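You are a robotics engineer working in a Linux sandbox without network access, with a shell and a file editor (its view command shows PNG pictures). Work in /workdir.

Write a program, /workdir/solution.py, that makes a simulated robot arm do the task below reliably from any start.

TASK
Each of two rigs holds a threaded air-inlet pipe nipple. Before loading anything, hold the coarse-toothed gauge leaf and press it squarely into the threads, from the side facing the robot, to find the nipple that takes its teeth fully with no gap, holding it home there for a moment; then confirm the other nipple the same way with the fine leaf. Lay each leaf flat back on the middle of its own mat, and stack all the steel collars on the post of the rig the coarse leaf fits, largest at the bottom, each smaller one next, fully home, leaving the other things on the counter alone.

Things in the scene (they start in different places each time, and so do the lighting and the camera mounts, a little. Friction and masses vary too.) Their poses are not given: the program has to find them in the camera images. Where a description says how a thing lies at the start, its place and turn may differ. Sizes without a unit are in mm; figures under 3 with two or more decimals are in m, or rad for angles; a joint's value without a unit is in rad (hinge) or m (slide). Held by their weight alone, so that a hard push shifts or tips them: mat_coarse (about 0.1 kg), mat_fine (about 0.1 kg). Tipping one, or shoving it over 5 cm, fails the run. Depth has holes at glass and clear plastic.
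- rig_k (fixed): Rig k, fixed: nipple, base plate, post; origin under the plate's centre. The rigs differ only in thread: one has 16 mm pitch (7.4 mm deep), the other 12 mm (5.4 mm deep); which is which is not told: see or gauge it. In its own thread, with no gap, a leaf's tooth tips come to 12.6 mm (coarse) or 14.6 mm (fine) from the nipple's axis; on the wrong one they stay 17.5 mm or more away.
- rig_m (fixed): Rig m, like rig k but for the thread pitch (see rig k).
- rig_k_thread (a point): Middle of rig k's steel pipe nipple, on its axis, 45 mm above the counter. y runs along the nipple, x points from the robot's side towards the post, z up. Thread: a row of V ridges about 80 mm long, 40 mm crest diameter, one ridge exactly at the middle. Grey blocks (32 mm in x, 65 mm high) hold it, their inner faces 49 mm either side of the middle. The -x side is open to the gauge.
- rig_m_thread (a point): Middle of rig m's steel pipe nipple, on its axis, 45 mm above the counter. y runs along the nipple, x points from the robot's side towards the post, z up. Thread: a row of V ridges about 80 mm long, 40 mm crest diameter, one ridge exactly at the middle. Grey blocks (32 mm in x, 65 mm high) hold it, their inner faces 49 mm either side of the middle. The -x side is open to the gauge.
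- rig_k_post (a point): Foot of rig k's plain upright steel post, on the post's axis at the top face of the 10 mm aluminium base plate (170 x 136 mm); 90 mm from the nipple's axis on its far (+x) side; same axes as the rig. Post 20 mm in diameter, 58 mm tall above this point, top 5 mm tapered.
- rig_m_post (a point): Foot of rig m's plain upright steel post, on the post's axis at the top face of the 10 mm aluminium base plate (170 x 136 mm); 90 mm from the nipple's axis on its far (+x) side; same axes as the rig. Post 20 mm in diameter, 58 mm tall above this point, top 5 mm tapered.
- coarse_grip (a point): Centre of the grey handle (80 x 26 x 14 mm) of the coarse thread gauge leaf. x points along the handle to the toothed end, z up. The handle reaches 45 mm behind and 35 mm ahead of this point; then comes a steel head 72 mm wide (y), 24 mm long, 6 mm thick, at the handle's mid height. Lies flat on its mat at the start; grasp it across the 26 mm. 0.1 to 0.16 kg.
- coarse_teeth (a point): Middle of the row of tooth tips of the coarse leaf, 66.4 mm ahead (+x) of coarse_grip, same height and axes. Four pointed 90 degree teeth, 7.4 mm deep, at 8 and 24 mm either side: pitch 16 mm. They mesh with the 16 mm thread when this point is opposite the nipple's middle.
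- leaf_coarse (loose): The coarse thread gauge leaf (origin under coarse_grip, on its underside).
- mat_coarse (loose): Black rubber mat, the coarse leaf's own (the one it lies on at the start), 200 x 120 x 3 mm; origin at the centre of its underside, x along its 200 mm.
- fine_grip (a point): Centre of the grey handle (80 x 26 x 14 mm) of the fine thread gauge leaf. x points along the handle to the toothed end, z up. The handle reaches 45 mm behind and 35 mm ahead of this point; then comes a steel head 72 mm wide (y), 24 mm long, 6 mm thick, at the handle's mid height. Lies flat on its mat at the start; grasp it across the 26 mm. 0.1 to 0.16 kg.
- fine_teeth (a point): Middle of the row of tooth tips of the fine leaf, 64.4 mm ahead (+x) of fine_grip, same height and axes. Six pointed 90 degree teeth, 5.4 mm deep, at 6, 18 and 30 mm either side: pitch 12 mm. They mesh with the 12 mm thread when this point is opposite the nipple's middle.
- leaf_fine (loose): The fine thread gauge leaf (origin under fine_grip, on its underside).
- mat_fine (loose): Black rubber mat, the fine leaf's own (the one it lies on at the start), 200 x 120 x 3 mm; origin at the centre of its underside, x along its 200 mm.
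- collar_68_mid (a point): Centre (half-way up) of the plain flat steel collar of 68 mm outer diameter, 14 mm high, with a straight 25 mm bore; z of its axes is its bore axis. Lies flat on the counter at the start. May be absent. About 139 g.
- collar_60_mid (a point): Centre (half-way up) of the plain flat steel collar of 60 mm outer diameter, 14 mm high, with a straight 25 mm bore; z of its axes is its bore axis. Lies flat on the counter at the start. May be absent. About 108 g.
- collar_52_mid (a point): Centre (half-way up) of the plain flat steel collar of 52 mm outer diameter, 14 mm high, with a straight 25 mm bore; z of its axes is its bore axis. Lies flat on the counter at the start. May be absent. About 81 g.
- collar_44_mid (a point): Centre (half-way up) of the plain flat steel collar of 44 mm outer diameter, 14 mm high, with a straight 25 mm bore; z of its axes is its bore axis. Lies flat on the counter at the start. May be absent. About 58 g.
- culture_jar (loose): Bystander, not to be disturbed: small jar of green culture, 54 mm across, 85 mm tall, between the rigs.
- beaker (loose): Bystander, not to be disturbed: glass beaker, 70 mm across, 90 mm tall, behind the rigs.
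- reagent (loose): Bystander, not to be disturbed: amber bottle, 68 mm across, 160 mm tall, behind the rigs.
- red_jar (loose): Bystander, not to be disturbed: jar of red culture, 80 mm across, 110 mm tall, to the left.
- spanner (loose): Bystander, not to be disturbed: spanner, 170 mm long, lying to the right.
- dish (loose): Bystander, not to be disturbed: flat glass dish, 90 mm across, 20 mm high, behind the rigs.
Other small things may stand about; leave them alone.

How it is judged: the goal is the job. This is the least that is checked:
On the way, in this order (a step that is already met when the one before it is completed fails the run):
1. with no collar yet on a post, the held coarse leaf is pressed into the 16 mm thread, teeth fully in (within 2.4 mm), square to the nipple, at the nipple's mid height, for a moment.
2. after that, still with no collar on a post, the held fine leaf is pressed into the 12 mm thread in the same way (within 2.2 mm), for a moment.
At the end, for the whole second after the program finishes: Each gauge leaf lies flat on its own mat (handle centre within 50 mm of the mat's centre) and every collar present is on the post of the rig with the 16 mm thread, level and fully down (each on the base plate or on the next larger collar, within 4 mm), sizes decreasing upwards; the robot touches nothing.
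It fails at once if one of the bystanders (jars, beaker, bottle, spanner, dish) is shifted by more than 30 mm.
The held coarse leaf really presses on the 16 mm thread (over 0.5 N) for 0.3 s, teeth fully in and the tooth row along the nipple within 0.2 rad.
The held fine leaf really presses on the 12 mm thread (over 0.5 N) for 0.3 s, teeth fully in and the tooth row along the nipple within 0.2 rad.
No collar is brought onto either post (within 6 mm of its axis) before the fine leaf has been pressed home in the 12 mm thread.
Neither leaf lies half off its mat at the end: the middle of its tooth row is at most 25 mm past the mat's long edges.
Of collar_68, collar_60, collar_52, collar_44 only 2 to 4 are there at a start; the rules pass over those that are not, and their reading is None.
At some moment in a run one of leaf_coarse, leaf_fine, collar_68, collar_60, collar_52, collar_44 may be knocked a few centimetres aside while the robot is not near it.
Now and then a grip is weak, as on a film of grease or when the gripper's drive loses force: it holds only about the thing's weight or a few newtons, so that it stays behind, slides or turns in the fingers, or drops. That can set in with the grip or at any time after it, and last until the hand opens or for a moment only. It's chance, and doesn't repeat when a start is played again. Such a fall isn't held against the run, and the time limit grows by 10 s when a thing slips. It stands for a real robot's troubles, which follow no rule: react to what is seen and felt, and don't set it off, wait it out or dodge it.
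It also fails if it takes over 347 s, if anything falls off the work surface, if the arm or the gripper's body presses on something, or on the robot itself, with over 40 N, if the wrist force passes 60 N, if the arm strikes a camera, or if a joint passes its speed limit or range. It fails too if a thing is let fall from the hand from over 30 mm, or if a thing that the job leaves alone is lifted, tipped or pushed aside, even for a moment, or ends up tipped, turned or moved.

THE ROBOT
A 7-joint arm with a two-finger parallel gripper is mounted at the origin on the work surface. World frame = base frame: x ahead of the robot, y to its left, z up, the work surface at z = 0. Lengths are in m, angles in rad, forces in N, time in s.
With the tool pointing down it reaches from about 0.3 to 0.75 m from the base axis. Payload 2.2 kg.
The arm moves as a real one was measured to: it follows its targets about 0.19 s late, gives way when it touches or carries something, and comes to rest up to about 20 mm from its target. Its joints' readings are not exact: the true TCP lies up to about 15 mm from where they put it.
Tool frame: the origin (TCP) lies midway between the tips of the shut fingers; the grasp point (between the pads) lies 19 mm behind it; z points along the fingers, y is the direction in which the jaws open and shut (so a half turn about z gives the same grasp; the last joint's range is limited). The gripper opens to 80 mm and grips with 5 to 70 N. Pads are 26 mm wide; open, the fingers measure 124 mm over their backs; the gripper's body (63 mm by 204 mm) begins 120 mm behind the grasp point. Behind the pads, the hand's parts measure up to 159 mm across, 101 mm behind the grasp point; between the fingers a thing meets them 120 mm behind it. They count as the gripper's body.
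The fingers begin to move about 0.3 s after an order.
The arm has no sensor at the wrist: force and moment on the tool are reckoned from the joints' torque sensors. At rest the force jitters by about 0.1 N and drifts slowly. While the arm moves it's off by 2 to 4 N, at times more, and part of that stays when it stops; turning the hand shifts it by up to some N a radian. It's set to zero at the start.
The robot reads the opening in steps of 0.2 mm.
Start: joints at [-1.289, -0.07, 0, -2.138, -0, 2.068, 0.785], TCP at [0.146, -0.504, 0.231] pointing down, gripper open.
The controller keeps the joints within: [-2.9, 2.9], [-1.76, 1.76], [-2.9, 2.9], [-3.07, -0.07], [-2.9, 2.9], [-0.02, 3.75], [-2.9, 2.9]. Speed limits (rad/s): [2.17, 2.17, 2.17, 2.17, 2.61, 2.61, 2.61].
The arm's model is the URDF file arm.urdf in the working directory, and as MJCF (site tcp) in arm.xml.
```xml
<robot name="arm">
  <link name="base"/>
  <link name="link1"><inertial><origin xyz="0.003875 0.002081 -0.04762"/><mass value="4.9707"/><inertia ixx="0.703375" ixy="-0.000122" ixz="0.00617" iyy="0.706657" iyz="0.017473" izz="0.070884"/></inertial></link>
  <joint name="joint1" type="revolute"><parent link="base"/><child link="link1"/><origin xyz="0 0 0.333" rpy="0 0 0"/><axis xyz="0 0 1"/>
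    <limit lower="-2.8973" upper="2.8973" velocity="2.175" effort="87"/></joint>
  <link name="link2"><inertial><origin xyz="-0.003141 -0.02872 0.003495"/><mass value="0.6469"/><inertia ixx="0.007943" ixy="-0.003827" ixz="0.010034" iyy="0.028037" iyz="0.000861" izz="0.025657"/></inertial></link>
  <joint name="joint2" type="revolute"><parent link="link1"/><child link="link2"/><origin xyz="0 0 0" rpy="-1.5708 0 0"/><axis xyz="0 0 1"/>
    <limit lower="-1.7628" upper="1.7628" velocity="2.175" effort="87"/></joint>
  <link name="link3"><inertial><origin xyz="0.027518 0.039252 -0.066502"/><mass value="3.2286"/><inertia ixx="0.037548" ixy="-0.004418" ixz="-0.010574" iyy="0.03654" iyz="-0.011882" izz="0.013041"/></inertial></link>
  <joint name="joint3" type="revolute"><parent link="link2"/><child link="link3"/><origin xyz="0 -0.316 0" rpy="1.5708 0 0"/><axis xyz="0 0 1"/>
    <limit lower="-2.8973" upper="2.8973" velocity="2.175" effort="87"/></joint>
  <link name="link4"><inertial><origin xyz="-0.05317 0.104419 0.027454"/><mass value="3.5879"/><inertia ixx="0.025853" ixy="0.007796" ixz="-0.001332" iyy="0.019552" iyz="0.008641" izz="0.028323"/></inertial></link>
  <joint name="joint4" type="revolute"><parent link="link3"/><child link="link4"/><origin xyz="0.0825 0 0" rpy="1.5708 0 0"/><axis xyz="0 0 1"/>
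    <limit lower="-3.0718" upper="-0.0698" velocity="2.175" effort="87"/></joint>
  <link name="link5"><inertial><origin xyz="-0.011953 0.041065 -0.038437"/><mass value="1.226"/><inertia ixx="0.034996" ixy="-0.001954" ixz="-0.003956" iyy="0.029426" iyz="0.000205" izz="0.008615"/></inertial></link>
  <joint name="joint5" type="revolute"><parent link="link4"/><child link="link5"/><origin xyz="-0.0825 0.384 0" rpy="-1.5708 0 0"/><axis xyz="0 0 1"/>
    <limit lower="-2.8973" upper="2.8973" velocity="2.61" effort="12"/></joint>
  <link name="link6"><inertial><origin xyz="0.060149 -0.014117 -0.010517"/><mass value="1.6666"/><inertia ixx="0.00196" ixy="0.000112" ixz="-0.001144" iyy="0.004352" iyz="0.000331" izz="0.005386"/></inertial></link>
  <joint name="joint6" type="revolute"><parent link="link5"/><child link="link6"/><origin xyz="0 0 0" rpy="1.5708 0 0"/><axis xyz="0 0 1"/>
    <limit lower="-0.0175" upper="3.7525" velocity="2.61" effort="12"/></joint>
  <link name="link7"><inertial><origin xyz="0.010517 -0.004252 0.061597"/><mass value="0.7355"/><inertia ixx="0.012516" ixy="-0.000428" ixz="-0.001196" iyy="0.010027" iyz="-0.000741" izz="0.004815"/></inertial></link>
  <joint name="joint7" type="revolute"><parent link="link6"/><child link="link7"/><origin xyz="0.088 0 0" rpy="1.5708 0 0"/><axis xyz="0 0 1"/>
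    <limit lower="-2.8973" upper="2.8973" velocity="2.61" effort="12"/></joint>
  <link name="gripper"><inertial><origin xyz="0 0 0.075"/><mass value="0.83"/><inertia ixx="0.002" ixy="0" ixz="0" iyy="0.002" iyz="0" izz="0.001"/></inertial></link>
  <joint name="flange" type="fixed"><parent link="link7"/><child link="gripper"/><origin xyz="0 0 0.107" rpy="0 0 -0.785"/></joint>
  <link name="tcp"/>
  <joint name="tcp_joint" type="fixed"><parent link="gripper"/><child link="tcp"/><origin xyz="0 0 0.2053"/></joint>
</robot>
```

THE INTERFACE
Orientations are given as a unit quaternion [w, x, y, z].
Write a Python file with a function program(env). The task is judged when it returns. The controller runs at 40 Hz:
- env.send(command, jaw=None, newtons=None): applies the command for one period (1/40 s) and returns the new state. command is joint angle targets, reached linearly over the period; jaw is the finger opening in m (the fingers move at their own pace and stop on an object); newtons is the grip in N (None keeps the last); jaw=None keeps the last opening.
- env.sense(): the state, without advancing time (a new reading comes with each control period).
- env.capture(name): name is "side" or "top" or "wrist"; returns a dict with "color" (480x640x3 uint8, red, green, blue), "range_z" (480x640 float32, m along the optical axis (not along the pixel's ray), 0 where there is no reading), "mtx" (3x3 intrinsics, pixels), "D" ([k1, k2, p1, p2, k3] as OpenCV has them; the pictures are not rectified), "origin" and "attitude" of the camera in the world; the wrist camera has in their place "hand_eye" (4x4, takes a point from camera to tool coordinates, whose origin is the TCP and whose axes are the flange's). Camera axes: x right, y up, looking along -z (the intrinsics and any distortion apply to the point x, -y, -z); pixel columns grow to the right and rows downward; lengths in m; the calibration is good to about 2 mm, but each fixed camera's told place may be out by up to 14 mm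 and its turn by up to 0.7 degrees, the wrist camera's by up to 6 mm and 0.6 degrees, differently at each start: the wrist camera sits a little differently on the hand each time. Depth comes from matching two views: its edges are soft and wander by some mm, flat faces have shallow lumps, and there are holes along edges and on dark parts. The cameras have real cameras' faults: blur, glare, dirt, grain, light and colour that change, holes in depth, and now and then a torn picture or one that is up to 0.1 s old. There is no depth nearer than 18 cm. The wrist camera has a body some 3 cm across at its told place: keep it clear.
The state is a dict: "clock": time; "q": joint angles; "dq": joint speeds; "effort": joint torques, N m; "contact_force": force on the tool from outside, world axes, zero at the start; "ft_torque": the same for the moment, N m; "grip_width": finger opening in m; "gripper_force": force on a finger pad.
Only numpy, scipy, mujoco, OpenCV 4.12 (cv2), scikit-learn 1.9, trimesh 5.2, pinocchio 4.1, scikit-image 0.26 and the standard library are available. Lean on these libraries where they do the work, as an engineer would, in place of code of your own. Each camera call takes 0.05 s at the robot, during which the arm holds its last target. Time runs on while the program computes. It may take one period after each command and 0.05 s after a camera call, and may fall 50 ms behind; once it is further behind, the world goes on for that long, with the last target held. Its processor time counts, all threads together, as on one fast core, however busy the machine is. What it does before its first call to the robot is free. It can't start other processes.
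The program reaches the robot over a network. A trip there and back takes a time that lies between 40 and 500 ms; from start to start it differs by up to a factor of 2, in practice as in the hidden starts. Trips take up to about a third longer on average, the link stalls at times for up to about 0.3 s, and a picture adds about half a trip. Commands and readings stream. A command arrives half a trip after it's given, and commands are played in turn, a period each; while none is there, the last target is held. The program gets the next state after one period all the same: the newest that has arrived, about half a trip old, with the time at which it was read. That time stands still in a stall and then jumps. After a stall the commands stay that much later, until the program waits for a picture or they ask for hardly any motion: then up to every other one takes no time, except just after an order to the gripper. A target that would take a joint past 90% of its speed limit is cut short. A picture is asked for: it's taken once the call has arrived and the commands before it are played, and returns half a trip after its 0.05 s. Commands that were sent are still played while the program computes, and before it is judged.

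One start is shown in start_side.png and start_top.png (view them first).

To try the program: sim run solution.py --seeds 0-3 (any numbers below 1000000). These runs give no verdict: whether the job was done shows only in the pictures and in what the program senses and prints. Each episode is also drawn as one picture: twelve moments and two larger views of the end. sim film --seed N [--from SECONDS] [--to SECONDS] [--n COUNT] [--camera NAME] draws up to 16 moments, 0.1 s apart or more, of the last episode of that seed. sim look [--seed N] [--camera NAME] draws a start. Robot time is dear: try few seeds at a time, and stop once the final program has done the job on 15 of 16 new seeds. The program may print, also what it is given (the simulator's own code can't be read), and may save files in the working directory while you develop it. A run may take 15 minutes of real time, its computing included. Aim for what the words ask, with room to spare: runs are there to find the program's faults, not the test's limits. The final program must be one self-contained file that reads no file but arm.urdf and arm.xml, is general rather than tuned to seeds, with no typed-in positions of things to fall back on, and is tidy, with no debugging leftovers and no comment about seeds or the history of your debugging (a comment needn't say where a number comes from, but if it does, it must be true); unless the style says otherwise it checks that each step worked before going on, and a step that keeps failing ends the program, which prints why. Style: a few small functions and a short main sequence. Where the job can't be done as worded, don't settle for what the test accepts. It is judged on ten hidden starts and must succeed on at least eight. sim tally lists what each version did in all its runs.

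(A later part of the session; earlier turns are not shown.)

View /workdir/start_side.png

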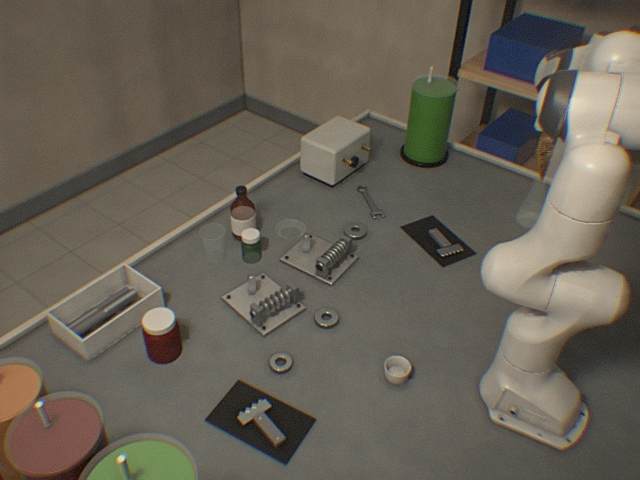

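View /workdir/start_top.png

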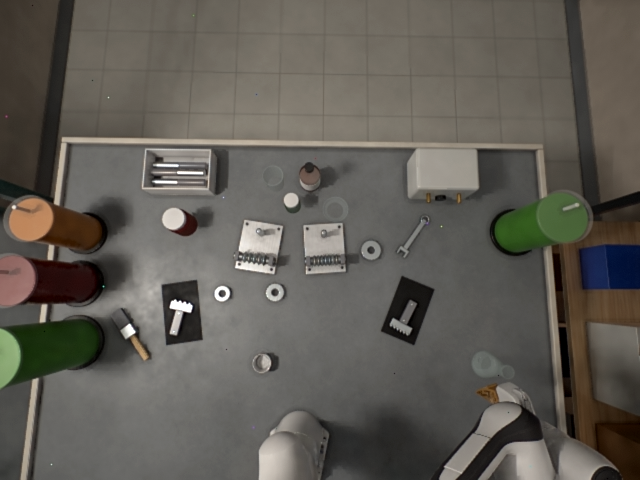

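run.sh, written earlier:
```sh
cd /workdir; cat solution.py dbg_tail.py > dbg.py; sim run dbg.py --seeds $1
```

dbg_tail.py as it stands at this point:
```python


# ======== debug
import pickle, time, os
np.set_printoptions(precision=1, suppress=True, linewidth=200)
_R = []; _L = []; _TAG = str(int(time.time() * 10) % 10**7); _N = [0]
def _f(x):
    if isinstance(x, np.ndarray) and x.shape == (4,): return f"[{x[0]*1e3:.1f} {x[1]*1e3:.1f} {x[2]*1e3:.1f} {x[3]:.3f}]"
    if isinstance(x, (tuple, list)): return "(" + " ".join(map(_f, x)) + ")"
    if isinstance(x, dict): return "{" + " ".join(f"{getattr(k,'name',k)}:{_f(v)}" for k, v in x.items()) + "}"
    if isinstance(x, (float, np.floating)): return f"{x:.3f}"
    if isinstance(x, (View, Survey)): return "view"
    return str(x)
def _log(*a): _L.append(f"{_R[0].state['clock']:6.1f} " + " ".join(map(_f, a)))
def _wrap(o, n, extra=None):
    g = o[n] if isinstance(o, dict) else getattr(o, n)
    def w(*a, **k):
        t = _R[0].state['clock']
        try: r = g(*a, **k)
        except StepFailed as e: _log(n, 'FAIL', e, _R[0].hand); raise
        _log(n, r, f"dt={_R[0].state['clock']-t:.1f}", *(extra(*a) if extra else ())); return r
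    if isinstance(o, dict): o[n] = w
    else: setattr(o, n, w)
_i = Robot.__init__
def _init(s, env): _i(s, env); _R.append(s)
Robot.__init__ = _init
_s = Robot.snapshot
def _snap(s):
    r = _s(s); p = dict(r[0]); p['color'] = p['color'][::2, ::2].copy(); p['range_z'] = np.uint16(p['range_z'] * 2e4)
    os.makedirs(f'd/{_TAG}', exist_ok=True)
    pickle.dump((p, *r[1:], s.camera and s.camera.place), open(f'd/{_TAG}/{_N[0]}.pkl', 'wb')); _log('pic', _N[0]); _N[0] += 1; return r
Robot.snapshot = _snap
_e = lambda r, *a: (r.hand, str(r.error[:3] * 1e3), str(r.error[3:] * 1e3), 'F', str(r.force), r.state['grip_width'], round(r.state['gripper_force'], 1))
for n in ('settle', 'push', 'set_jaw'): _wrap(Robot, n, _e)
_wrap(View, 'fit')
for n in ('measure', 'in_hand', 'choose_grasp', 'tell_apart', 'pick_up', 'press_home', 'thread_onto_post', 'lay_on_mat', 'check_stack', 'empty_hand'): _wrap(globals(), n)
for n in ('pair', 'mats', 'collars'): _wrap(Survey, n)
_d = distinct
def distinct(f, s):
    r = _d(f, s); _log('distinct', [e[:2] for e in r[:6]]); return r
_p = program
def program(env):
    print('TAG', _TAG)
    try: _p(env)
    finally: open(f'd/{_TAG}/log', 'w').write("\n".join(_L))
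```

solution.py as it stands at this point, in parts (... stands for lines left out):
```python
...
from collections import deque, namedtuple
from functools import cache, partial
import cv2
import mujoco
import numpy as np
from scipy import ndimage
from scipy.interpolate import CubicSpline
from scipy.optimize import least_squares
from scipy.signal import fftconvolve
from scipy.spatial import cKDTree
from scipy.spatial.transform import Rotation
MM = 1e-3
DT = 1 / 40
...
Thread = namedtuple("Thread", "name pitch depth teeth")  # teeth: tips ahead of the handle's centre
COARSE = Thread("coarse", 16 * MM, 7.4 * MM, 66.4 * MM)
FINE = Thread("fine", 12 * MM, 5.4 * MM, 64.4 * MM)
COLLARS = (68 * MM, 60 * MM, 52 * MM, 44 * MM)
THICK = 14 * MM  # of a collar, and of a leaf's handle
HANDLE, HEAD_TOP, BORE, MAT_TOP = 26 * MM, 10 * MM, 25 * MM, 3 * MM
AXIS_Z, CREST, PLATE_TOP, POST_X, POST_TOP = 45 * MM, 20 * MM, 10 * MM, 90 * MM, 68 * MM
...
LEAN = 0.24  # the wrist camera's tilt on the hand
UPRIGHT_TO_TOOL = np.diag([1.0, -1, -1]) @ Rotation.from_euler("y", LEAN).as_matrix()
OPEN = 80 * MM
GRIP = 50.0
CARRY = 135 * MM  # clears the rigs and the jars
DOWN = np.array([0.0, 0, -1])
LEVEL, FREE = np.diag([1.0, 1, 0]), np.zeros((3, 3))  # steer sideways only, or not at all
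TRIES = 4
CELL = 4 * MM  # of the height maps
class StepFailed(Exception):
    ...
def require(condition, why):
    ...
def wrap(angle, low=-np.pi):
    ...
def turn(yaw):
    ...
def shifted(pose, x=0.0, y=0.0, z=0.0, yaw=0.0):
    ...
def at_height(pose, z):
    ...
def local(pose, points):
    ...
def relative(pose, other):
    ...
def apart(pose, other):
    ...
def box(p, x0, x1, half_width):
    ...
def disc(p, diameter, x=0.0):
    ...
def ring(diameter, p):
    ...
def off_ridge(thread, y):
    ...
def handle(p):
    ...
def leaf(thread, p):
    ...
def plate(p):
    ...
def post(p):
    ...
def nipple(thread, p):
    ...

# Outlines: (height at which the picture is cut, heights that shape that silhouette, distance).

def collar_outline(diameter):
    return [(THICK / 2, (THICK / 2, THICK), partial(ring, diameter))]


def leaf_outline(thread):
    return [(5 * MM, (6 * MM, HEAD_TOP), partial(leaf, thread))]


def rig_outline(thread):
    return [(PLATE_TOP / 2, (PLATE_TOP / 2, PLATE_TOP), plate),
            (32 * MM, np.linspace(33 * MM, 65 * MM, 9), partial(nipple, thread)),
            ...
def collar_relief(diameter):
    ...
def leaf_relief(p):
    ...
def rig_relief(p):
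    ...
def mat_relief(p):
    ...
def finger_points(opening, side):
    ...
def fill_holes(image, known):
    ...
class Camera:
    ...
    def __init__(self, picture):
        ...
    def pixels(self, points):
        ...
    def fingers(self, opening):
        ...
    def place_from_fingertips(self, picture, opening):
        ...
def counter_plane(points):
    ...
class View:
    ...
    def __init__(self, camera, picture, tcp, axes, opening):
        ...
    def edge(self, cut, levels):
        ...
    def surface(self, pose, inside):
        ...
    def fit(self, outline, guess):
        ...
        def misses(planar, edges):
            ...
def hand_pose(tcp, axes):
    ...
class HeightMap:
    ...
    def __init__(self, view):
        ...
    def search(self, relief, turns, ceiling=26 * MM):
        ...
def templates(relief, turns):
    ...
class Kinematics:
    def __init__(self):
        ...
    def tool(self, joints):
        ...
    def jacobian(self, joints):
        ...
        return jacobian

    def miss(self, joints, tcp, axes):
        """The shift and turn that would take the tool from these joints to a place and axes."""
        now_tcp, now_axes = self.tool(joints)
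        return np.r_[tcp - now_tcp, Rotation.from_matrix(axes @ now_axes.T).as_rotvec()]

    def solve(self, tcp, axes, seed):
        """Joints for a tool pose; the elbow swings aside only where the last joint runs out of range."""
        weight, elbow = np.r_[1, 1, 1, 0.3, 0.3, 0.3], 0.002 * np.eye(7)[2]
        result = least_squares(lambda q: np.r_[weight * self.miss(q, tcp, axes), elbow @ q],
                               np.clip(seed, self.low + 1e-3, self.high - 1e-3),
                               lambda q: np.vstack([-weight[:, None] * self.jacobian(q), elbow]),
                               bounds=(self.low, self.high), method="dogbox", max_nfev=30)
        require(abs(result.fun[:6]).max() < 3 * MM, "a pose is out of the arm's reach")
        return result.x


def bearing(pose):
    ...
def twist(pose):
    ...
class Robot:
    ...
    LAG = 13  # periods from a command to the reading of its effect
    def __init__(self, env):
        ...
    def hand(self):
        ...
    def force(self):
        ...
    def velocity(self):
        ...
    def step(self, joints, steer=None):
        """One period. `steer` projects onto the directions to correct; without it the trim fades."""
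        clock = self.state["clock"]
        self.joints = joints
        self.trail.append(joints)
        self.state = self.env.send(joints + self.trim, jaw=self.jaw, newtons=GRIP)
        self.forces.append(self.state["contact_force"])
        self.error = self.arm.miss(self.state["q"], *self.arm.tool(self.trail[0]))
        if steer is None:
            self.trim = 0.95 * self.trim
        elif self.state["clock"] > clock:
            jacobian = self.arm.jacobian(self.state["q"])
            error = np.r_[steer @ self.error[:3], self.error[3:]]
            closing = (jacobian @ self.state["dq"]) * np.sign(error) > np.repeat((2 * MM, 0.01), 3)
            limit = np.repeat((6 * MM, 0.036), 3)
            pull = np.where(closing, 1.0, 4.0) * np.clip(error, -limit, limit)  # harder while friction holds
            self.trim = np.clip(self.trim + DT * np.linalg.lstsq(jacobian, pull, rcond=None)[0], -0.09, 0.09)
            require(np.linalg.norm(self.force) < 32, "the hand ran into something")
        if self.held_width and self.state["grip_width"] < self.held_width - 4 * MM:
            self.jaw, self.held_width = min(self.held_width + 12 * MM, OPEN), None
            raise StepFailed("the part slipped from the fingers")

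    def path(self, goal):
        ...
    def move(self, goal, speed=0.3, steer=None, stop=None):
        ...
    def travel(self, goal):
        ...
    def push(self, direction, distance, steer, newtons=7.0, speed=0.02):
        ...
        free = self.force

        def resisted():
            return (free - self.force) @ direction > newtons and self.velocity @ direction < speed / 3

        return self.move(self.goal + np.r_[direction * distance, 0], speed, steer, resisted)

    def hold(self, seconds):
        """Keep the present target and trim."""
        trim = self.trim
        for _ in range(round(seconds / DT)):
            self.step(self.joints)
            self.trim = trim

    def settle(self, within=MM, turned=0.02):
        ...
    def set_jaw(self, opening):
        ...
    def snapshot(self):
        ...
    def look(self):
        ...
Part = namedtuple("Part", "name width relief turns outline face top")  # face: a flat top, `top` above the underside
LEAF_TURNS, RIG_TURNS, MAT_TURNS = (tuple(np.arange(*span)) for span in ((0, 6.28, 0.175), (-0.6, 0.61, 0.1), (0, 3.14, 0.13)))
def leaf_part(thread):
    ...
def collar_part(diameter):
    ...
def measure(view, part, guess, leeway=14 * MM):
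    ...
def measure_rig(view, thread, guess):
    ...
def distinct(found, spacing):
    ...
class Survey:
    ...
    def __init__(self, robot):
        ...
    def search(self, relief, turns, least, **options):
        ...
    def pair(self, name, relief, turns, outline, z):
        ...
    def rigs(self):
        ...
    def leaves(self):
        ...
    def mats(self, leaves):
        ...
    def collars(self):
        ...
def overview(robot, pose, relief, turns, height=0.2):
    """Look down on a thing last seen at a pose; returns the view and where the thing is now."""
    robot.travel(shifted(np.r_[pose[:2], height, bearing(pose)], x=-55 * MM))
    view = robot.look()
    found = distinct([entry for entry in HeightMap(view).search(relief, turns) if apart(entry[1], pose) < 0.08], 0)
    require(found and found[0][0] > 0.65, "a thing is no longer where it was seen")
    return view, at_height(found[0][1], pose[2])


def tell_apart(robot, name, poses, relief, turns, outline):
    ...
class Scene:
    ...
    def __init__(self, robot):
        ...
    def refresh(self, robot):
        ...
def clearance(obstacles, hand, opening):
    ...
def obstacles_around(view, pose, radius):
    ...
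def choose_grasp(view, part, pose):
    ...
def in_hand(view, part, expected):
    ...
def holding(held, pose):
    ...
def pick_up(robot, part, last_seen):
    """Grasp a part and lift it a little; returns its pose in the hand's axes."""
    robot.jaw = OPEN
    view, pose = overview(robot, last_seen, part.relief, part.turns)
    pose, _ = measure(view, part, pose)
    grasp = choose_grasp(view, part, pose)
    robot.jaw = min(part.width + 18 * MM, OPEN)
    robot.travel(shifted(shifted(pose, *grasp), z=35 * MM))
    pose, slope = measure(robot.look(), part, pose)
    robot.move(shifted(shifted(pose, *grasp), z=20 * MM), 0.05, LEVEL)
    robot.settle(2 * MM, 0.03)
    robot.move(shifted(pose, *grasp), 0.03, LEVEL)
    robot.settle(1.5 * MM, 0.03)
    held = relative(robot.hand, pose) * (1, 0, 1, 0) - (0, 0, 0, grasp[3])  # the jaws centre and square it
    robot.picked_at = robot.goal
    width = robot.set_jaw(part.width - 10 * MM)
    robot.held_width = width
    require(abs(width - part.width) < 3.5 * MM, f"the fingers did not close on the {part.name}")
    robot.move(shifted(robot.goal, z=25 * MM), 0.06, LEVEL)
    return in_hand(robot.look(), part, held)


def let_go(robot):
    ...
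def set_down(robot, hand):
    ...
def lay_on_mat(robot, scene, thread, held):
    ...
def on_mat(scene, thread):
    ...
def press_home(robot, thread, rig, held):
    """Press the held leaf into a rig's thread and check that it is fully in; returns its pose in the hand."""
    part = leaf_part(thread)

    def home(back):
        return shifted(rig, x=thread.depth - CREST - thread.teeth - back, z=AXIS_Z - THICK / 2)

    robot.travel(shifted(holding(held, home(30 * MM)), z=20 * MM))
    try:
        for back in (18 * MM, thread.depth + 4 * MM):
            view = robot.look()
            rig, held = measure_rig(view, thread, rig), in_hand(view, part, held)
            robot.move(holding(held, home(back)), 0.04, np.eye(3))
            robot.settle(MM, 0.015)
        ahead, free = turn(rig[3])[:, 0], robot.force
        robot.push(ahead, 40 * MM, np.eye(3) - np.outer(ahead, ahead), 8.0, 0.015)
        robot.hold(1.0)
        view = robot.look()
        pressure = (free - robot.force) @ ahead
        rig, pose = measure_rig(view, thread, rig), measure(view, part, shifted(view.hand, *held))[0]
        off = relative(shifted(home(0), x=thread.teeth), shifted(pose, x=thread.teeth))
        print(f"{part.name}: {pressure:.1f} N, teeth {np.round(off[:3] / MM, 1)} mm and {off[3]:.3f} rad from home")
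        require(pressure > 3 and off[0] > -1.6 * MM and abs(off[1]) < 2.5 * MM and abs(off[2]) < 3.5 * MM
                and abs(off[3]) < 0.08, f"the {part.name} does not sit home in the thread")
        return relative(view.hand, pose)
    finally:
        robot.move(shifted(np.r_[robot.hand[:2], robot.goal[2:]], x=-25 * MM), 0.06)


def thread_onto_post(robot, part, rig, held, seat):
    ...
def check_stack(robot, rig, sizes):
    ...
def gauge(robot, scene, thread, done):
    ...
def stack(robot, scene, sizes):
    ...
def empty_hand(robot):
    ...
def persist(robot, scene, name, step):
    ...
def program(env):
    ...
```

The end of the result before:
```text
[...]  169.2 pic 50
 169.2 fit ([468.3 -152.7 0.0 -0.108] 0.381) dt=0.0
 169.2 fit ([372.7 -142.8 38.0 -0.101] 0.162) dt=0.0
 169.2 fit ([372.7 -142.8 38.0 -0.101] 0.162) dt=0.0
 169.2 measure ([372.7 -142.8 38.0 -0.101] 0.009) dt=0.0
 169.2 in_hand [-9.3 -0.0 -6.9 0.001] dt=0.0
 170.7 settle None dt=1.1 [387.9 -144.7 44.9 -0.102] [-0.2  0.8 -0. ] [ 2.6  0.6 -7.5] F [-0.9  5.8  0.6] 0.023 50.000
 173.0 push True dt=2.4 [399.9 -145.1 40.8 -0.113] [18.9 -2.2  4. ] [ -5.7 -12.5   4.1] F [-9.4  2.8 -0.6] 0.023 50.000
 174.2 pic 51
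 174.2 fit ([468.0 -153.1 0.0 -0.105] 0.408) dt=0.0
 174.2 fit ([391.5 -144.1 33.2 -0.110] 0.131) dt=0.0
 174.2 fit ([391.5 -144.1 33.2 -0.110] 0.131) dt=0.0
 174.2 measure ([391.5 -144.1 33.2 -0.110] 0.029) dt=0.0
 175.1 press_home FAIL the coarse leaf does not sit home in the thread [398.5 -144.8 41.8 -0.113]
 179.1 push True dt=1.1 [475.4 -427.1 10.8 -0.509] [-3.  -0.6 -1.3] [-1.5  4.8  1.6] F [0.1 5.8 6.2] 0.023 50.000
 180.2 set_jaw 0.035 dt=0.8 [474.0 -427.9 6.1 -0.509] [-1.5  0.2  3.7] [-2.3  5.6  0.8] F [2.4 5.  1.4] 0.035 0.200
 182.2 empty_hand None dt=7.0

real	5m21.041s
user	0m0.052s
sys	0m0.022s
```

```bash
cd /workdir; cat > vw.py <<'E'
from solution import *
import pickle,sys
np.set_printoptions(precision=4,suppress=True,linewidth=200)
def load(tag,n):
    p,tcp,axes,w,place=pickle.load(open(f'd/{tag}/{n}.pkl','rb')); p['range_z']=np.float32(p['range_z']/2e4); p['color']=cv2.resize(p['color'],(640,480))
    cam=Camera(p)
    if place is not None: cam.place=place
    return p,View(cam,p,tcp,axes,w)
def overlay(v,outline,pose,im):
    for cut,levels,dist in outline:
        r=v.points-v.origin; d=np.min([dist(local(pose,v.origin+r*((pose[2]+z-v.origin[2])/r[...,2:]))) for z in levels],0)
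        im[abs(d)<.0002]=(255,255,255)
def hv(v,top=.1): return cv2.applyColorMap(np.uint8(np.clip((v.points[...,2]+.005)/top,0,1)*255*v.known),cv2.COLORMAP_TURBO)
def P(*a): return np.array(a)*[1e-3,1e-3,1e-3,1]
if __name__=='__main__':
    o=[]
    for n in sys.argv[2:]:
        p,v=load(sys.argv[1],n); o.append(np.vstack([p['color'][...,::-1],hv(v)]))
    cv2.imwrite('m.png',np.hstack(o))
E
cat > t6.py <<'E'
from vw import *
o=[]
for n,rig,lf in [(13,P(467.5,-152,0,-.106),P(351.9,-141.4,54.2,-.111)),(14,P(468.1,-152.2,0,-.107),P(372.3,-142.6,38,-.104)),(15,P(468.1,-153.1,0,-.108),P(392,-144,31.1,-.118))]:
    p,v=load(2254123,n); a,b=p['color'][...,::-1].copy(),hv(v)
    for im in (a,b): overlay(v,rig_outline(COARSE),rig,im); overlay(v,leaf_outline(COARSE),lf,im)
    o.append(np.vstack([a,b]))
cv2.imwrite('m.png',np.hstack(o))
k=Kinematics()
for x in (.39,.55):
  q=k.solve(np.array([x,-.14,.043]),turn(-.1)@UPRIGHT_TO_TOOL,np.array([0,0,0,-2.4,0,2.6,.8])); J=k.jacobian(q); print(q)
  K=np.diag([40,30,50,25,35,28,10.])+J.T@np.diag([300]*3+[18]*3)@J; print((J@np.linalg.solve(K,J.T))[:,:3]*1000)
E
python t6.py
```

View /workdir/m.png

```text
[-0.3098 -0.1183  0.     -2.889   0.3506  2.997   0.2338]
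[[ 2.0464  0.032   0.8269]
 [ 0.032   2.0884 -0.2376]
 [ 0.8269 -0.2376  1.4217]
 [-0.6846  1.2495 -0.5609]
 [-2.4212  1.0732 -2.8056]
 [ 0.5509  1.8576 -0.0566]]
[-0.2489  0.2263 -0.     -2.4106  0.1328  2.8721  0.5123]
[[ 2.0049  0.1515  0.6878]
 [ 0.1515  2.5632 -0.1637]
 [ 0.6878 -0.1637  2.0071]
 [-0.496   1.3954 -0.4625]
 [-2.8244  0.5356 -2.4351]
 [ 0.3367  1.6312 -0.0162]]
```

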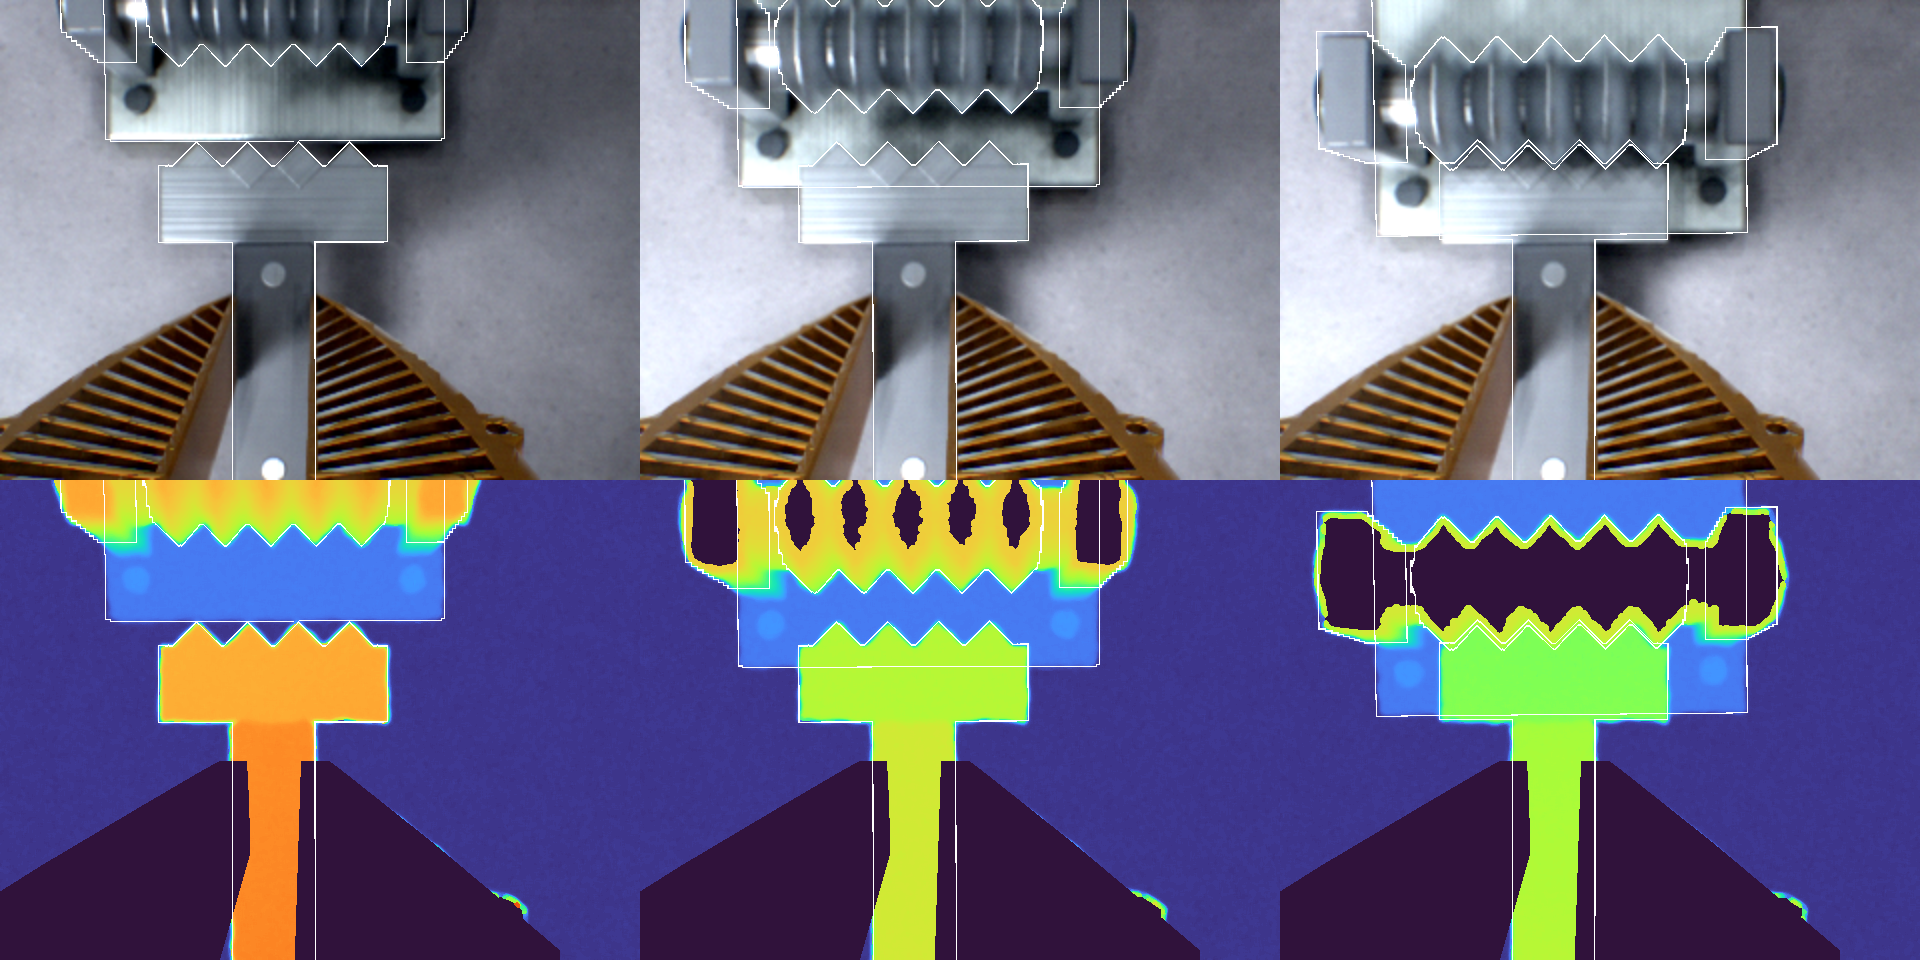

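```bash
cd /workdir; python - <<'E'
s=open('solution.py').read()
s=s.replace('''    def solve(self''','''    def offset_for(self, joints, force):
        """The change of joint targets that makes the blocked tool exert a force (the arm's springs, roughly)."""
        jacobian = self.jacobian(joints)
        springs = np.diag([40, 30, 50, 25, 35, 28, 10]) + jacobian.T @ np.diag([300] * 3 + [18] * 3) @ jacobian
        return np.linalg.solve(springs, jacobian[:3].T @ force)

    def solve(self''')
s=s.replace("-0.09, 0.09","-0.11, 0.11")
s=s.replace('''    def hold(self''','''    def bear_on(self, force, steer):
        """Build up a force on what the tool touches and keep it for a moment."""
        offset = self.arm.offset_for(self.joints, force)
        for count in range(80):
            self.trim = self.trim + offset / 40 * (count < 40)
            self.step(self.joints, steer)

    def hold(self''')
s=s.replace('''        robot.push(ahead, 40 * MM, np.eye(3) - np.outer(ahead, ahead), 8.0, 0.015)
        robot.hold(1.0)
''','''        robot.move(holding(held, home(0)), 0.012, np.eye(3))
        robot.bear_on(7.0 * ahead, np.eye(3) - LEVEL)
        robot.hold(0.4)
''')
s=s.replace('''def leaf_outline(thread):
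    return [(5 * MM, (6''','''def leaf_outline(thread, cut=5 * MM):
    return [(cut, (6''')
s=s.replace('''    part = leaf_part(thread)

    def home''','''    part = leaf_part(thread)._replace(outline=leaf_outline(thread, cut=-8 * MM))  # half-way down to the plate

    def home''')
s=s.replace("require(abs(width - part.width) < 3.5 * MM,","require(-5.5 * MM < width - part.width < 2 * MM,")
s=s.replace("apart(entry[1], pose) < 0.08]","apart(entry[1], pose) < 0.1]")
s=s.replace("part.width - 10 * MM)","part.width - 12 * MM)")
open('solution.py','w').write(s)
s=open('dbg_tail.py').read()
s=s.replace("_p = program","""_T = []; _st = Robot.step
def _step(s, j, steer=None):
    try: _st(s, j, steer)
    finally: _T.append(np.r_[s.state['clock'], s.goal, s.error, s.state['contact_force'], s.state['grip_width'], s.state['gripper_force'], s.state['q'], s.trim, -1 if steer is None else np.trace(steer)])
Robot.step = _step
_p = program""").replace("    finally: open(","    finally: np.save(f'd/{_TAG}/T.npy', _T); open(").replace("'push', 'set_jaw'","'push', 'set_jaw', 'bear_on'")
open('dbg_tail.py','w').write(s)
E
time bash run.sh 1; grep -v -e ' fit ' -e distinct -e ' measure ' d/$(ls -t d | head -1)/log
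```

```text
seed 1: ran (228.86 s, 8.61 s of it while the program computed)
  peaks (forces smoothed over 0.04 s; joint_speed as a share of its limit): {'wrist_N': 13.14, 'joint_speed': 0.59}
  printed:
    TAG 2259220
    coarse leaf: 6.5 N, teeth [ 1.1  0.4 -4.1] mm and -0.007 rad from home
    gauging the coarse thread, try 1: the coarse leaf does not sit home in the thread
    coarse leaf: 5.8 N, teeth [ 0.8 -0.  -2.6] mm and -0.005 rad from home
    fine leaf: 3.3 N, teeth [ 0.8  0.5 -1.6] mm and 0.002 rad from home
    done: both threads gauged, 3 collars stacked
seed 1 drawn, picture: /workdir/pics/film_12_1.png
1 run
   3.5 pic 0
   5.0 pic 1
   6.5 pic 2
   8.1 pic 3
   9.6 pic 4
  11.1 pic 5
  11.1 pair ([451.1 -422.3 3.0 5.749] [566.3 323.3 3.0 6.051]) dt=0.0
  11.1 mats ([479.7 -427.0 3.0 -0.282] [572.0 319.4 3.0 -0.152]) dt=0.0
  11.1 pair ([607.4 95.9 0.0 0.174] [459.5 -158.7 0.0 -0.131]) dt=0.0
  11.1 collars {0.06:[542.2 -29.8 -0.0 0.000] 0.068:[441.5 158.3 -0.3 -0.000] 0.044:[466.9 7.2 -0.6 -0.000]} dt=0.0
  15.7 pic 6
  17.5 pic 7
  17.5 tell_apart {fine:(0 [609.0 99.8 0.0 0.186]) coarse:(1 [466.9 -154.3 0.0 -0.110])} dt=6.3
  19.3 pic 8
  22.4 pic 9
  22.4 tell_apart {coarse:(0 [458.1 -422.7 3.0 5.766]) fine:(1 [566.2 326.2 3.0 6.078])} dt=4.9
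  25.5 pic 10
  25.5 choose_grasp [8.0 0.0 5.0 0.000] dt=0.0
  27.5 pic 11
  29.4 settle None dt=1.5 [466.3 -429.8 27.6 -0.511] [-1.6  1.2  0.4] [ 3.4  3.9 -1.1] F [0.3 4.6 0.5] 0.044 0.000
  31.6 settle None dt=1.6 [464.8 -427.7 6.7 -0.512] [-0.1 -0.9  1.2] [ 0.1  0.9 -0. ] F [0.1 2.3 1.5] 0.044 0.000
  32.5 set_jaw 0.023 dt=0.9 [464.9 -427.6 6.7 -0.513] [-0.2 -0.9  1.2] [-0.3  1.3  0.5] F [-1.5  3.2  1.8] 0.023 50.000
  33.6 pic 12
  33.6 in_hand [-7.3 0.0 -3.2 0.003] dt=0.0
  33.6 pick_up [-7.3 0.0 -3.2 0.003] dt=11.2
  36.9 pic 13
  36.9 in_hand [-7.2 0.1 -4.6 -0.001] dt=0.0
  41.0 settle None dt=3.5 [377.9 -142.0 43.1 -0.104] [ 0.3 -0.9 -0.6] [1.3 2.  0.4] F [ 2.4  5.2 -0.3] 0.023 50.000
  41.3 pic 14
  41.3 in_hand [-7.1 0.2 -4.0 0.000] dt=0.0
  45.6 settle None dt=4.0 [384.8 -143.8 41.6 -0.112] [ 0.3 -0.   0.4] [-1.1 -1.1  2.4] F [ 1.9  4.6 -1.5] 0.023 50.000
  48.5 bear_on None dt=2.0 [397.9 -144.9 37.3 -0.109] [-1.5 -0.2  4.7] [-1.5 -8.2 -0.4] F [-3.3  4.3  1.4] 0.023 50.000
  49.2 pic 15
  49.7 press_home FAIL the coarse leaf does not sit home in the thread [396.9 -144.7 39.4 -0.109]
  53.8 push True dt=1.2 [465.5 -428.0 8.1 -0.511] [-0.9 -0.6 -2.1] [-1.2  2.5 -1.3] F [-1.5  6.2  6.3] 0.023 50.000
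  54.9 set_jaw 0.035 dt=0.9 [465.5 -428.9 5.2 -0.512] [-0.8  0.3  1.8] [ 1.4  4.5 -0.1] F [2.1 5.2 2.6] 0.035 1.000
  56.9 empty_hand None dt=7.3
  58.9 pic 16
  60.5 pic 17
  61.8 pic 18
  63.0 pic 19
  64.2 pic 20
  65.8 pic 21
  65.8 collars {0.06:[541.7 -30.5 -0.3 -0.000] 0.044:[467.8 6.4 -1.0 0.000] 0.068:[404.4 213.3 -0.1 0.000]} dt=0.0
  65.8 pair ([567.3 322.0 3.0 6.064] [452.1 -423.1 3.0 5.757]) dt=0.0
  70.2 pic 22
  70.2 choose_grasp [8.0 0.0 5.0 0.000] dt=0.0
  72.4 pic 23
  73.8 settle None dt=1.1 [466.8 -429.1 28.1 -0.512] [-1.1  0.8 -0.2] [ 3.1  3.7 -0. ] F [ 2.3  3.5 -0.4] 0.044 0.000
  75.7 settle None dt=1.2 [466.4 -428.6 7.0 -0.511] [-0.7  0.3  1. ] [ 1.7  1.5 -0.2] F [1.6 4.6 2.9] 0.044 0.000
  76.6 set_jaw 0.023 dt=0.8 [466.7 -428.8 7.2 -0.511] [-1.   0.5  0.7] [ 2.   2.  -0.3] F [1.4 3.4 1.2] 0.023 50.000
  77.7 pic 24
  77.7 in_hand [-8.8 0.1 -3.8 0.003] dt=0.0
  77.7 pick_up [-8.8 0.1 -3.8 0.003] dt=11.9
  81.0 pic 25
  81.0 in_hand [-8.7 0.2 -5.0 -0.001] dt=0.0
  85.2 settle None dt=3.5 [380.0 -143.8 42.1 -0.101] [-0.2  0.6  0.9] [ 1.2 -1.2 -1.9] F [ 1.6  5.4 -0.3] 0.023 50.000
  85.4 pic 26
  85.4 in_hand [-8.6 0.2 -4.5 -0.001] dt=0.0
  89.7 settle None dt=4.0 [388.6 -144.4 43.4 -0.109] [-1.8  0.6 -0.9] [0.8 3.4 1.2] F [1.6 5.4 0.7] 0.023 50.000
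  92.7 bear_on None dt=2.0 [398.5 -145.7 39.7 -0.108] [-0.3  0.7  2.8] [-4.1 -7.6 -0.2] F [-2.2  5.6  1.3] 0.023 50.000
  93.3 pic 27
  93.8 press_home [-8.6 0.3 -4.8 -0.003] dt=16.1
  97.9 push True dt=1.3 [483.5 -428.2 8.6 -0.278] [-0.5 -0.1 -2.8] [-0.6  3.7 -0.5] F [-2.6  5.5  6.7] 0.023 50.000
  99.0 set_jaw 0.035 dt=0.8 [484.6 -426.9 5.5 -0.276] [-1.5 -1.5  2. ] [ 0.3  3.6 -2.7] F [-0.4  2.3  2.7] 0.035 0.800
 100.9 pic 28
 100.9 lay_on_mat None dt=7.1
 104.0 pic 29
 104.0 choose_grasp [8.0 0.0 5.0 0.000] dt=0.0
 106.8 pic 30
 109.9 settle None dt=2.8 [575.9 323.7 26.8 -0.198] [-0.1  0.2  1.2] [ 1.6 -1.9 -6.1] F [1.4 3.8 0.8] 0.044 0.000
 112.3 settle None dt=1.7 [577.2 323.4 8.9 -0.204] [-1.4  0.5 -1. ] [ 0.   0.9 -0.4] F [0.5 4.  0.5] 0.044 0.000
 113.1 set_jaw 0.023 dt=0.8 [577.3 323.4 8.5 -0.206] [-1.4  0.5 -0.6] [-0.   1.1  1.5] F [0.2 5.4 1.1] 0.023 50.000
 114.2 pic 31
 114.2 in_hand [-9.4 -0.1 -5.2 0.005] dt=0.0
 114.2 pick_up [-9.4 -0.1 -5.2 0.005] dt=13.3
 117.4 pic 32
 117.4 in_hand [-9.5 -0.0 -5.5 0.001] dt=0.0
 118.7 settle None dt=0.6 [523.5 86.7 43.5 0.189] [-0.7 -0.2 -0.1] [-0.3 -4.3 -0.8] F [-0.5  5.6 -1.4] 0.023 50.000
 118.9 pic 33
 118.9 in_hand [-9.3 0.2 -6.0 -0.001] dt=0.0
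 119.9 settle None dt=0.6 [530.7 88.5 43.7 0.190] [ 0.8 -0.7  0.3] [-1.2  0.5 -1.1] F [-1.8  4.7 -0.9] 0.023 50.000
 122.6 bear_on None dt=2.0 [541.6 89.2 43.0 0.189] [-0.9  0.3  1. ] [ 0.6 -6.8  0.6] F [-5.5  5.3  0.2] 0.023 50.000
 123.2 pic 34
 123.8 press_home [-9.3 -0.0 -6.2 0.003] dt=9.6
 127.9 push True dt=1.4 [577.3 318.6 9.4 -0.156] [-1.   0.2 -4.6] [1.2 3.8 0.7] F [-1.7  4.6  6.6] 0.023 50.000
 129.0 set_jaw 0.035 dt=0.8 [577.2 316.6 6.1 -0.158] [-0.9  2.2  2.2] [2.7 1.9 3.4] F [0.8 4.9 2.2] 0.035 0.000
 130.8 pic 35
 130.8 lay_on_mat None dt=7.1
 132.8 pic 36
 134.4 pic 37
 135.9 pic 38
 137.4 pic 39
 138.7 pic 40
 140.1 pic 41
 140.1 collars {0.068:[406.9 217.5 -0.1 0.000] 0.06:[542.1 -29.4 -0.3 0.000] 0.044:[466.5 8.0 -0.7 0.000]} dt=0.0
 140.1 pair ([566.0 317.1 3.0 6.122] [469.0 -422.0 3.0 5.998]) dt=0.0
 143.9 pic 42
 143.9 choose_grasp [0.0 0.0 5.0 0.499] dt=0.0
 146.0 pic 43
 149.4 settle None dt=3.0 [407.3 223.2 25.0 0.498] [-1.   0.2 -0.1] [ 1.  -0.1  1.2] F [0.3 7.2 1.3] 0.080 0.000
 151.9 settle None dt=1.8 [407.6 223.0 5.4 0.499] [-1.3  0.5 -0.5] [1.3 0.1 0.7] F [1.6 6.4 0.9] 0.080 0.000
 152.7 set_jaw 0.063 dt=0.8 [407.2 222.7 4.8 0.498] [-1.   0.7  0.1] [ 2.  -0.9  0.7] F [0.2 7.2 0.9] 0.063 50.000
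 153.8 pic 44
 153.8 in_hand [-0.4 -0.3 -5.3 -0.499] dt=0.0
 153.8 pick_up [-0.4 -0.3 -5.3 -0.499] dt=13.8
 157.2 pic 45
 157.2 in_hand [-0.2 -0.5 -5.4 0.000] dt=0.0
 159.7 settle None dt=2.0 [554.8 -167.1 81.4 -0.090] [ 1.2 -0.7  2. ] [  2.8  -6.4 -18.2] F [2.7 5.5 0.9] 0.063 50.000
 160.0 pic 46
 160.0 in_hand [-0.4 -0.6 -5.3 -0.000] dt=0.0
 161.8 settle None dt=1.6 [556.2 -167.4 76.4 -0.118] [ 0.5 -0.6  1. ] [0.4 0.3 0.1] F [0.4 5.  0.9] 0.063 50.000
 162.8 push False dt=0.9 [556.2 -168.2 66.2 -0.119] [ 0.6  0.1 -0.9] [ 2.  -1.6  1.2] F [1.4 3.6 0.7] 0.063 50.000
 166.0 push True dt=3.3 [558.2 -169.9 14.3 -0.117] [ -1.4   2.  -14.9] [ 0.5  8.  -0.7] F [-2.6  6.3  8. ] 0.063 50.000
 167.7 set_jaw 0.075 dt=0.9 [562.6 -170.3 17.0 -0.116] [-5.9  2.3 -3.8] [-4.1  3.8 -2.2] F [0.7 5.4 0.3] 0.075 0.000
 168.7 thread_onto_post None dt=14.8
 169.7 pic 47
 169.7 check_stack None dt=1.0
 171.2 pic 48
 171.2 choose_grasp [0.0 0.0 5.0 -0.045] dt=0.0
 173.3 pic 49
 176.0 settle None dt=2.3 [547.1 -23.8 23.4 -0.048] [0.3 0.2 1.5] [-0.7 -1.9  2.6] F [1.9 5.4 0.4] 0.078 0.000
 177.3 settle None dt=0.7 [547.5 -22.8 5.2 -0.047] [-0.1 -0.9 -0.3] [-3.2 -0.6  1.4] F [0.4 5.8 0.1] 0.078 0.000
 178.3 set_jaw 0.055 dt=1.0 [548.0 -22.8 5.1 -0.047] [-0.6 -0.9 -0.2] [-3.2  1.5  1.4] F [-0.6  5.4 -0.8] 0.055 50.000
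 179.4 pic 50
 179.4 in_hand [-0.5 -0.4 -5.4 0.045] dt=0.0
 179.4 pick_up [-0.5 -0.4 -5.4 0.045] dt=9.8
 181.9 pic 51
 181.9 in_hand [-0.4 -0.3 -5.4 0.000] dt=0.0
 183.4 settle None dt=1.0 [557.1 -166.2 82.2 -0.108] [-1.  -2.   1.3] [-4.9  1.1  1.4] F [2.4 4.2 0.6] 0.055 50.000
 183.6 pic 52
 183.6 in_hand [-0.5 -0.1 -5.4 0.000] dt=0.0
 187.5 settle None dt=3.6 [557.3 -168.7 77.6 -0.103] [-0.9  0.5 -0.1] [ 3.1  2.8 -3.2] F [ 0.2  5.7 -0.2] 0.055 50.000
 188.4 push False dt=0.9 [553.7 -167.5 67.9 -0.109] [ 2.7 -0.8 -2.5] [ -5.4 -11.6   2.9] F [3.  4.5 1.2] 0.055 50.000
 191.1 push False dt=2.7 [559.5 -168.6 28.7 -0.108] [ -3.2   0.3 -17.2] [0.1 9.5 1.5] F [-2.7  7.8  8.1] 0.055 50.000
 192.8 set_jaw 0.067 dt=0.9 [559.7 -165.1 29.1 -0.098] [-3.4 -3.2 -1.5] [-4.6 -4.8 -8.5] F [-0.4  4.2  0.7] 0.067 0.000
 193.7 thread_onto_post None dt=14.3
 194.7 pic 53
 194.7 check_stack None dt=1.0
 196.3 pic 54
 196.3 choose_grasp [0.0 0.0 5.0 0.030] dt=0.0
 198.3 pic 55
 200.3 settle None dt=1.6 [474.5 15.2 24.9 0.025] [-1.9  0.5 -0.1] [-0.5  5.9  5.1] F [0.8 5.6 1.5] 0.062 0.000
 202.4 settle None dt=1.5 [472.1 16.1 4.6 0.036] [ 0.5 -0.3  0.2] [ 0.2 -5.3 -5.4] F [1.2 6.  1.1] 0.062 0.000
 203.4 set_jaw 0.039 dt=1.0 [473.0 16.3 5.1 0.037] [-0.3 -0.6 -0.3] [ 0.4 -2.2 -7. ] F [-0.8  5.5  1.6] 0.039 50.000
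 204.5 pic 56
 204.5 in_hand [-0.4 -0.2 -5.6 -0.030] dt=0.0
 204.5 pick_up [-0.4 -0.2 -5.6 -0.030] dt=9.9
 207.1 pic 57
 207.1 in_hand [-0.0 -0.3 -5.6 -0.000] dt=0.0
 208.9 settle None dt=1.2 [556.9 -166.2 83.2 -0.097] [-1.2 -1.9  0.4] [  0.8   1.  -13.6] F [2.4 6.1 1.3] 0.039 50.000
 209.1 pic 58
 209.1 in_hand [-0.3 -0.3 -5.6 -0.000] dt=0.0
 210.7 settle None dt=1.2 [555.1 -169.4 76.7 -0.109] [0.6 0.9 0.9] [2.4 0.2 1.1] F [2.3 6.3 2.9] 0.039 50.000
 211.6 push False dt=0.9 [555.3 -169.0 65.2 -0.108] [0.6 0.6 0.4] [ 3.6 -2.7  0.7] F [1.4 5.2 0.5] 0.039 50.000
 213.2 push True dt=1.7 [559.4 -168.4 42.9 -0.107] [ -3.6  -0.  -11.3] [ 3.1 10.4 -0.6] F [0.6 4.7 7.7] 0.039 50.000
 214.8 set_jaw 0.051 dt=0.9 [558.4 -167.2 42.3 -0.106] [-2.7 -1.3 -0.5] [-3.9 -2.7 -1.7] F [1.7 5.9 1.5] 0.051 0.000
 215.6 thread_onto_post None dt=11.1
 216.6 pic 59
 216.6 check_stack None dt=1.0
 219.1 pic 60
 220.3 pic 61
 221.9 pic 62
 223.5 pic 63
 225.1 pic 64
 226.7 pic 65
 226.7 collars {} dt=0.0
 226.7 pair ([471.2 -426.6 3.0 5.981] [566.8 317.0 3.0 6.121]) dt=0.0

real	6m37.620s
user	0m0.043s
sys	0m0.005s
```

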